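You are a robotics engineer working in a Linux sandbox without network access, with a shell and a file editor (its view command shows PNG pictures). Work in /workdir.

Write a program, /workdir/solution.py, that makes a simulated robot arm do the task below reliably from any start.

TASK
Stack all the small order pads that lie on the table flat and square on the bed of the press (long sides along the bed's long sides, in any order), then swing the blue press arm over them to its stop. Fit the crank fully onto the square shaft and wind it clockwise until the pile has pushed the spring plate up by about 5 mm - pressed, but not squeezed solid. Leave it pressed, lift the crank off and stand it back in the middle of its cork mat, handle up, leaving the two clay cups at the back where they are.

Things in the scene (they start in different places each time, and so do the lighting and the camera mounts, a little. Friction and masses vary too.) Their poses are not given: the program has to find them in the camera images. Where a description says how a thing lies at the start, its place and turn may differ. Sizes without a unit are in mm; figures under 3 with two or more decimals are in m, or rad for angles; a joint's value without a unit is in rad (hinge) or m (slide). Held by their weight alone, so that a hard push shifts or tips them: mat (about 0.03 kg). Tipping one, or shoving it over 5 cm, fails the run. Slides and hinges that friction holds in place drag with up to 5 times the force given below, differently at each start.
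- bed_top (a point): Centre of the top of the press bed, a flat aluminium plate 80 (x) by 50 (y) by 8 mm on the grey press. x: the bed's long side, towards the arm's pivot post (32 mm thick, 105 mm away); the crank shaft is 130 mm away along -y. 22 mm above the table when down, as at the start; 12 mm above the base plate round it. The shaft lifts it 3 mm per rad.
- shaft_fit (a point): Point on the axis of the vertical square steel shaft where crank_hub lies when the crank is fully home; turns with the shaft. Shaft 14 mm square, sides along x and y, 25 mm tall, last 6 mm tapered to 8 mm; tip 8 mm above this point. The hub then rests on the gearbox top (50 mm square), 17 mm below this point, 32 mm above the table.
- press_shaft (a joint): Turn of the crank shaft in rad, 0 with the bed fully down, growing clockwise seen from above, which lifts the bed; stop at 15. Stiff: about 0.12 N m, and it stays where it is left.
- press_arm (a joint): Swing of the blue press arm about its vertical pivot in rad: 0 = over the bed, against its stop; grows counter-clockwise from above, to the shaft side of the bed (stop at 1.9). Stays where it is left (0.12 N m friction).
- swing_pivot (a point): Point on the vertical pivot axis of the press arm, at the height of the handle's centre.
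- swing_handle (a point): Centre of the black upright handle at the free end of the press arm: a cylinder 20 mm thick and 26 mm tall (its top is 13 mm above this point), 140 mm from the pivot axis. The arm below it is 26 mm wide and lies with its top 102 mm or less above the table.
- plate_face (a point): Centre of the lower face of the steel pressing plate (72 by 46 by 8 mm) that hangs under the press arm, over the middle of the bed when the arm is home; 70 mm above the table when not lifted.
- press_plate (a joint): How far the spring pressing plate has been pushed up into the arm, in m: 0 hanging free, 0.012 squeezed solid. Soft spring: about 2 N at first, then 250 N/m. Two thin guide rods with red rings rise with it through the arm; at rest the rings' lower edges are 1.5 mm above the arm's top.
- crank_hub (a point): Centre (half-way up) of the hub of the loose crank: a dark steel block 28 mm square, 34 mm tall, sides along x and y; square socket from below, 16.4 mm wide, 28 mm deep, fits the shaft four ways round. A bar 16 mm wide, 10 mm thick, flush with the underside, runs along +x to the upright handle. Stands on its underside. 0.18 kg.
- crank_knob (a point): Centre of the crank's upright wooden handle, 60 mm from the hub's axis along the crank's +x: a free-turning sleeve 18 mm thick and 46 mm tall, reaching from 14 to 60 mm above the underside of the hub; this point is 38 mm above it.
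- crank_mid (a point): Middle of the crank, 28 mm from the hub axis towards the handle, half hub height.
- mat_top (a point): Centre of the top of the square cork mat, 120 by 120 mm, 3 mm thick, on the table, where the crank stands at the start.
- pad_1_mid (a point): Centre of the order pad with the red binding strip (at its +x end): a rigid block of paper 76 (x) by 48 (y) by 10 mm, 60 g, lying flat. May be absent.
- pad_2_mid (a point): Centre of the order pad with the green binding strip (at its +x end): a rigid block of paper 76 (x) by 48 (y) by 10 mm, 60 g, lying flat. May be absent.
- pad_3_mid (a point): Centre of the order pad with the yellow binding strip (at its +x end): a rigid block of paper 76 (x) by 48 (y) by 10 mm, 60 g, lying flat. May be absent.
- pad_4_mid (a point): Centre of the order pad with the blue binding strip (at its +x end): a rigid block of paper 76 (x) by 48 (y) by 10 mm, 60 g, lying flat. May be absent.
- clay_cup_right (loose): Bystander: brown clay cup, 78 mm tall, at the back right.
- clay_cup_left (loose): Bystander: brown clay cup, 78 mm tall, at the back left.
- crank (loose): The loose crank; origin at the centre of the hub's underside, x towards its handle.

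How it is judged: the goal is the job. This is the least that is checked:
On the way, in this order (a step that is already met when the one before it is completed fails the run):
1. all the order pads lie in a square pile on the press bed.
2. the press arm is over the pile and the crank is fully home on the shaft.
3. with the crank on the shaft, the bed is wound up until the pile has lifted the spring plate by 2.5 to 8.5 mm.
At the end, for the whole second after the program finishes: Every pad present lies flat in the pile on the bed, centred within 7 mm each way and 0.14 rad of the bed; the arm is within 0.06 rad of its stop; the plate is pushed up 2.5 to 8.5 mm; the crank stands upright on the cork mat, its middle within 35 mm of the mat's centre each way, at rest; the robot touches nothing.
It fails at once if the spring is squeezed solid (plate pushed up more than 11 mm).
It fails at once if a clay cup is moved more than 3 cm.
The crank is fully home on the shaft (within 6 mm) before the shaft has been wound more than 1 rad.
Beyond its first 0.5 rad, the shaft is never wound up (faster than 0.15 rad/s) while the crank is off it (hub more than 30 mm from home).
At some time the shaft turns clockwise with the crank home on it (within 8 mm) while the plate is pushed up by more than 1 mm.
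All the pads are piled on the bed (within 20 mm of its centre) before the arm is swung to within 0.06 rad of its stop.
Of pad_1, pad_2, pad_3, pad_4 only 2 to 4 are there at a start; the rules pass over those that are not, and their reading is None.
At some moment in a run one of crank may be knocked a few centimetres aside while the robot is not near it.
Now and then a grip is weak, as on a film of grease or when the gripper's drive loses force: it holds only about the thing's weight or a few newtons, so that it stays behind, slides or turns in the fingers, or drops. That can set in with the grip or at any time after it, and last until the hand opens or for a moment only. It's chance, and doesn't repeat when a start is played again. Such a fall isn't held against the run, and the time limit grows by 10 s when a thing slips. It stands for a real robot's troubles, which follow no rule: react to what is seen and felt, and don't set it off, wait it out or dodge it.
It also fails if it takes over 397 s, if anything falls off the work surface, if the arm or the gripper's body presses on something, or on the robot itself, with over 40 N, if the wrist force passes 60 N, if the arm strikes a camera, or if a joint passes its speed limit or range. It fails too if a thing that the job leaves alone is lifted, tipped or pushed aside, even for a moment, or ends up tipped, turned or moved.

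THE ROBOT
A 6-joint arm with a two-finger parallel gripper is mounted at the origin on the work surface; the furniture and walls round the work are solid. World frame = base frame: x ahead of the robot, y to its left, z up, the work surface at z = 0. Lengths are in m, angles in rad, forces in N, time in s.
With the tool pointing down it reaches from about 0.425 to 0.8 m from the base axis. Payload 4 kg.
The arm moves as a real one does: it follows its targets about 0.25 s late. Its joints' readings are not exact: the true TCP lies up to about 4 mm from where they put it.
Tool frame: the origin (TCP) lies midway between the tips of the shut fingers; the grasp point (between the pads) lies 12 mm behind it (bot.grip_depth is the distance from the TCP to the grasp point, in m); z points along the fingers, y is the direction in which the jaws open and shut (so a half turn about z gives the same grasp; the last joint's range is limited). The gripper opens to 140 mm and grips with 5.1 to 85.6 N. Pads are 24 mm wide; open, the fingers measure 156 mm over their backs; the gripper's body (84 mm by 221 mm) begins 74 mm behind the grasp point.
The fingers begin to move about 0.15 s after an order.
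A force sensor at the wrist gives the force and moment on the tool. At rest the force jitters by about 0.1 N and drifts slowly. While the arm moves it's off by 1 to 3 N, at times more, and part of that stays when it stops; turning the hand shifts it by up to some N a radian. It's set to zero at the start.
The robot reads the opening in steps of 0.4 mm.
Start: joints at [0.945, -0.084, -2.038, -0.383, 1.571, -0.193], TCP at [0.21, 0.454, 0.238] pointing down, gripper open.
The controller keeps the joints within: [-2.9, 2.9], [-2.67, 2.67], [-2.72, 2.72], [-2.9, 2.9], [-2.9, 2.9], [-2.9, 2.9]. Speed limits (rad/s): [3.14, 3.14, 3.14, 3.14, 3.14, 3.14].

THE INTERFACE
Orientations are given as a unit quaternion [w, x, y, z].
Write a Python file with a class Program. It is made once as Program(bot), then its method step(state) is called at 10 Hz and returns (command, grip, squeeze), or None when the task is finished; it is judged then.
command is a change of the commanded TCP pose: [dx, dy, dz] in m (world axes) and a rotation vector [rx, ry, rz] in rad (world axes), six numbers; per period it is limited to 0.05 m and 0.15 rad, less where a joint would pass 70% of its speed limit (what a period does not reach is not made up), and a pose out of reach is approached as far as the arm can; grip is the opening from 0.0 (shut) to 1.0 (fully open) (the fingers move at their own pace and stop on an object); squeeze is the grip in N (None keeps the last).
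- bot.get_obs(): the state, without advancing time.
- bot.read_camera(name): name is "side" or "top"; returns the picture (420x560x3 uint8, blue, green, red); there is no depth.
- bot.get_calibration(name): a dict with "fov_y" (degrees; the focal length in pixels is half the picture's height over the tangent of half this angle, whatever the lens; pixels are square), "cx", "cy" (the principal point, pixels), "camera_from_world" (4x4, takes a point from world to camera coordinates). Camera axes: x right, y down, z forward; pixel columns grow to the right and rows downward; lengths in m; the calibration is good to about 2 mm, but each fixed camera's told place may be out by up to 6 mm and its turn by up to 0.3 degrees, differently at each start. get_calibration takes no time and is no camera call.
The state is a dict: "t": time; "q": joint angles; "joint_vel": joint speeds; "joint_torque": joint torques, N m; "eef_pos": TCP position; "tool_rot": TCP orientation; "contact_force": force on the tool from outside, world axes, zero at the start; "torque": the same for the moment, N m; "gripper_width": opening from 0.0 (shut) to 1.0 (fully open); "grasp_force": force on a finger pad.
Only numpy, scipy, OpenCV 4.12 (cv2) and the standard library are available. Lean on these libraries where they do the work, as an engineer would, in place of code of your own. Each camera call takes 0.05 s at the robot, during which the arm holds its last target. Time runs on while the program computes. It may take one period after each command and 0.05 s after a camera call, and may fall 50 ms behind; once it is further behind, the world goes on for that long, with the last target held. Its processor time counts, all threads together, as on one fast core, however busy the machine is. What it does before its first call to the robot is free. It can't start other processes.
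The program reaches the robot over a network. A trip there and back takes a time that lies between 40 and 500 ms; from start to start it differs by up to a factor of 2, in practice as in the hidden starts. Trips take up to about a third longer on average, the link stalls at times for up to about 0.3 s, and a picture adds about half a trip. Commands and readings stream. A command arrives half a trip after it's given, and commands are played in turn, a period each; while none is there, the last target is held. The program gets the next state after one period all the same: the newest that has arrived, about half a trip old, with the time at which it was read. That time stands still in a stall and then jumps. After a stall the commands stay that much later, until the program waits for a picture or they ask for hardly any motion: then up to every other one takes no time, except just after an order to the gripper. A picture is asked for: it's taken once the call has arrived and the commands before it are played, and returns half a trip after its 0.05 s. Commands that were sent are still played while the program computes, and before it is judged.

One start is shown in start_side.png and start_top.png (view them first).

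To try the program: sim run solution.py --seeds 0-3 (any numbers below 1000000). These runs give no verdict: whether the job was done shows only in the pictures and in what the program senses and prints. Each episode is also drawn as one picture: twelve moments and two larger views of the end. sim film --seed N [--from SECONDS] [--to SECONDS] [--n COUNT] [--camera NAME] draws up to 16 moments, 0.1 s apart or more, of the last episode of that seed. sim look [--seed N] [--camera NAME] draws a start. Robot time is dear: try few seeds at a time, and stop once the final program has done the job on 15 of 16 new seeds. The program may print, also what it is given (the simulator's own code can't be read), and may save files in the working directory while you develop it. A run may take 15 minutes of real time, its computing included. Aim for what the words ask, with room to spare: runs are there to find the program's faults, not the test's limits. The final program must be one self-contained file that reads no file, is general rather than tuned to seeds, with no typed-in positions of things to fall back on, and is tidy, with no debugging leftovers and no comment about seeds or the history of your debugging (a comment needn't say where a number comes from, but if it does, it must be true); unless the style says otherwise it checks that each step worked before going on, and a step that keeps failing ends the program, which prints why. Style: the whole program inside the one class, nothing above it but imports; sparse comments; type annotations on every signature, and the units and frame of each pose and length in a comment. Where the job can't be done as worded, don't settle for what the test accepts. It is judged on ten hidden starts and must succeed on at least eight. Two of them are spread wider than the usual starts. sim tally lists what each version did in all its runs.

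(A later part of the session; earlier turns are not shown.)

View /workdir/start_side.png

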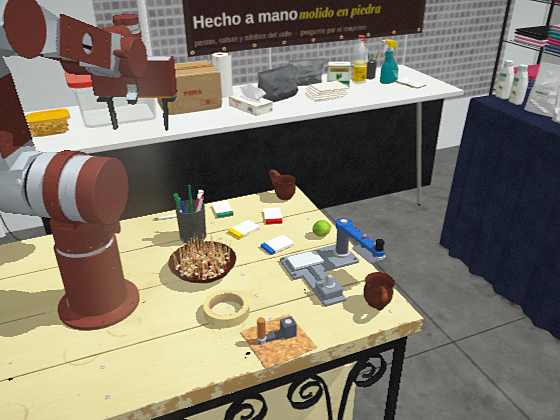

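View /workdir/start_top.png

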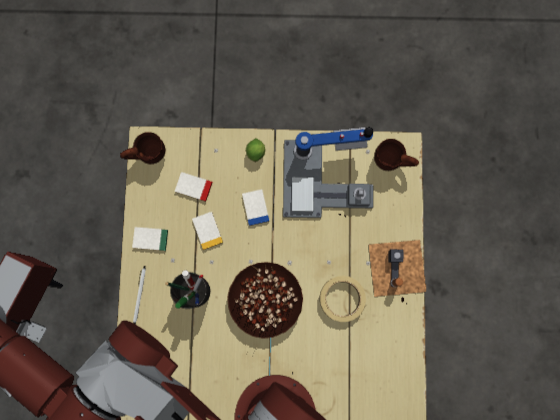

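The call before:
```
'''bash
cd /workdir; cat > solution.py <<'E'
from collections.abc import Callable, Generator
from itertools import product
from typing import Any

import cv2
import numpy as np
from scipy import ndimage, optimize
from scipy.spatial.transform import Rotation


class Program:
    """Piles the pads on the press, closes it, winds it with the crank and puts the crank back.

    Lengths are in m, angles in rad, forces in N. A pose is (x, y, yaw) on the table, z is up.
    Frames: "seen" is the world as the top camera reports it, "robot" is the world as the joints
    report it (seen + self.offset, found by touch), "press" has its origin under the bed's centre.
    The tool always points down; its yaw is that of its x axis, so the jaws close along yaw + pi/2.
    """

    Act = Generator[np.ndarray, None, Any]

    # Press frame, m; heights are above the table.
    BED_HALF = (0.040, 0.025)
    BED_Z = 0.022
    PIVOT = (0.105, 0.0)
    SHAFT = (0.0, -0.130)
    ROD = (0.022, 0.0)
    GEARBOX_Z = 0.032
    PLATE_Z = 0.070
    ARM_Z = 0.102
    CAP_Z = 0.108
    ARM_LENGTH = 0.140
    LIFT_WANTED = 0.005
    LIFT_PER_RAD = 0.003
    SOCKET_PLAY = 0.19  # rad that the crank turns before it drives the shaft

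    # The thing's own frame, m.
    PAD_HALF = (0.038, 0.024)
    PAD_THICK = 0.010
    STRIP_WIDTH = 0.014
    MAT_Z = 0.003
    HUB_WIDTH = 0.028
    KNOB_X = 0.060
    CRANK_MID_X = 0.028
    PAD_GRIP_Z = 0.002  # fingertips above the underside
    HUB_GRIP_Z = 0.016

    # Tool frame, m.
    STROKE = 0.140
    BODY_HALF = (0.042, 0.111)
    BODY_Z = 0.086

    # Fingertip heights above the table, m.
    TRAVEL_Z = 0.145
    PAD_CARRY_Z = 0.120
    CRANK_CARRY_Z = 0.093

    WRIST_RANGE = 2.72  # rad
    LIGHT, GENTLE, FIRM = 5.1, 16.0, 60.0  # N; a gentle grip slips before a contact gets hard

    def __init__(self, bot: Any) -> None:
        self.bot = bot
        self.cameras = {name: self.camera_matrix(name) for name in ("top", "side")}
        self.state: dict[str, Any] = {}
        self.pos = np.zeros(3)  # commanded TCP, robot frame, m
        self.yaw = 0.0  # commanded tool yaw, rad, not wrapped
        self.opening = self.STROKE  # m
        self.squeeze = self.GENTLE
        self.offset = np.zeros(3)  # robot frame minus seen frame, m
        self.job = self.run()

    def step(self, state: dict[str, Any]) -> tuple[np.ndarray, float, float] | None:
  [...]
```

View /workdir/pics/a.png

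```text
0 0.70 0.19 [ 0.023 -0.55   0.34 ] arm 1.41 ['green', 'yellow', 'blue'] [ 0.365 -0.249  2.687] [-2.5  0.5] 0.83 [(-18, [0, 0, 0], 0.009), (-18, [0, 0, 0], 0.009), (-14, [-0.01, 0.0, 0.0], 0.009)]
1 0.77 0.09 [ 0.016 -0.136  1.898] arm 1.63 ['red', 'blue'] [ 0.386 -0.261 -3.125] [4.75 2.75] 0.79 [(-18, [0, 0, 0], 0.009), (-18, [0, 0, 0], 0.009)]
2 0.73 0.16 [ -1.138 -15.6   -32.218] arm 1.73 ['red', 'green', 'yellow'] [ 0.36  -0.265  2.594] [-1.5  -2.25] 0.75 [(-18, [0, 0, 0], 0.009), (-18, [0, 0, 0], 0.009), (-18, [0, 0, 0], 0.009)]
3 0.97 0.17 [  0.059  -0.481 -11.236] arm 1.65 ['red', 'yellow'] [ 0.344 -0.289 -2.79 ] [-0.25 -2.75] 0.51 [(-18, [0, 0, 0], 0.009), (-12, [0.01, 0.0, 0.0], 0.009)]
4 0.93 0.34 [ 0.155 -0.364  4.114] arm 1.61 ['red', 'green', 'yellow', 'blue'] [ 0.34  -0.242 -2.259] [ 2.25 -0.25] 0.62 [(-18, [0, 0, 0], 0.009), (-18, [0, 0, 0], 0.009), (-18, [0, 0, 0], 0.009), (-18, [0, 0, 0], 0.009)]
5 0.78 0.18 [  0.46    0.093 -32.854] arm 1.57 ['red', 'green', 'yellow', 'blue'] [ 0.33  -0.3    2.011] [-0.5 -1. ] 0.77 [(-18, [0, 0, 0], 0.009), (-18, [0, 0, 0], 0.009), (-18, [0, 0, 0], 0.009), (-18, [0, 0, 0], 0.009)]
6 0.44 0.09 [ 0.129 -0.231 10.294] arm 1.54 ['red', 'yellow'] [ 0.369 -0.284 -2.817] [-0.25 -4.75] 0.69 [(-10, [0.02, 0.0, 0.0], 0.009), (-18, [0, 0, 0], 0.009)]
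7 0.59 0.26 [ 0.179 -0.147 17.102] arm 1.35 ['red', 'green', 'blue'] [ 0.344 -0.267  1.223] [-3.  -0.5] 0.75 [(-18, [0, 0, 0], 0.009), (-18, [0, 0, 0], 0.009), (-18, [0, 0, 0], 0.009)]
8 0.48 0.09 [ 0.456 -0.288 -0.99 ] arm 1.50 ['red', 'yellow'] [ 0.327 -0.306  1.845] [2.25 1.5 ] 0.74 [(96, [0.02, 0.0, 0.0], 0.009), (-18, [0, 0, 0], 0.009)]
9 0.57 0.20 [ 0.24 -0.31  4.45] arm 1.57 ['red', 'green', 'yellow', 'blue'] [ 0.41  -0.269  2.307] [-5.  1.] 0.7 [(-10, [-0.02, 0.0, 0.0], 0.009), (-18, [0, 0, 0], 0.009), (-18, [0, 0, 0], 0.009), (-14, [0.01, 0.0, 0.0], 0.009)]
10 0.54 0.11 [ 0.276 -0.108 -6.117] arm 1.74 ['red', 'yellow'] [ 0.352 -0.259  3.095] [-1.25 -2.  ] 0.78 [(-18, [0, 0, 0], 0.009), (-18, [0, 0, 0], 0.009)]
11 0.63 0.16 [ 0.175 -0.28   4.317] arm 1.75 ['red', 'yellow'] [ 0.344 -0.265  3.01 ] [ 4.   -3.75] 0.65 [(-14, [0.01, 0.0, 0.0], 0.009), (-18, [0, 0, 0], 0.009)]
```

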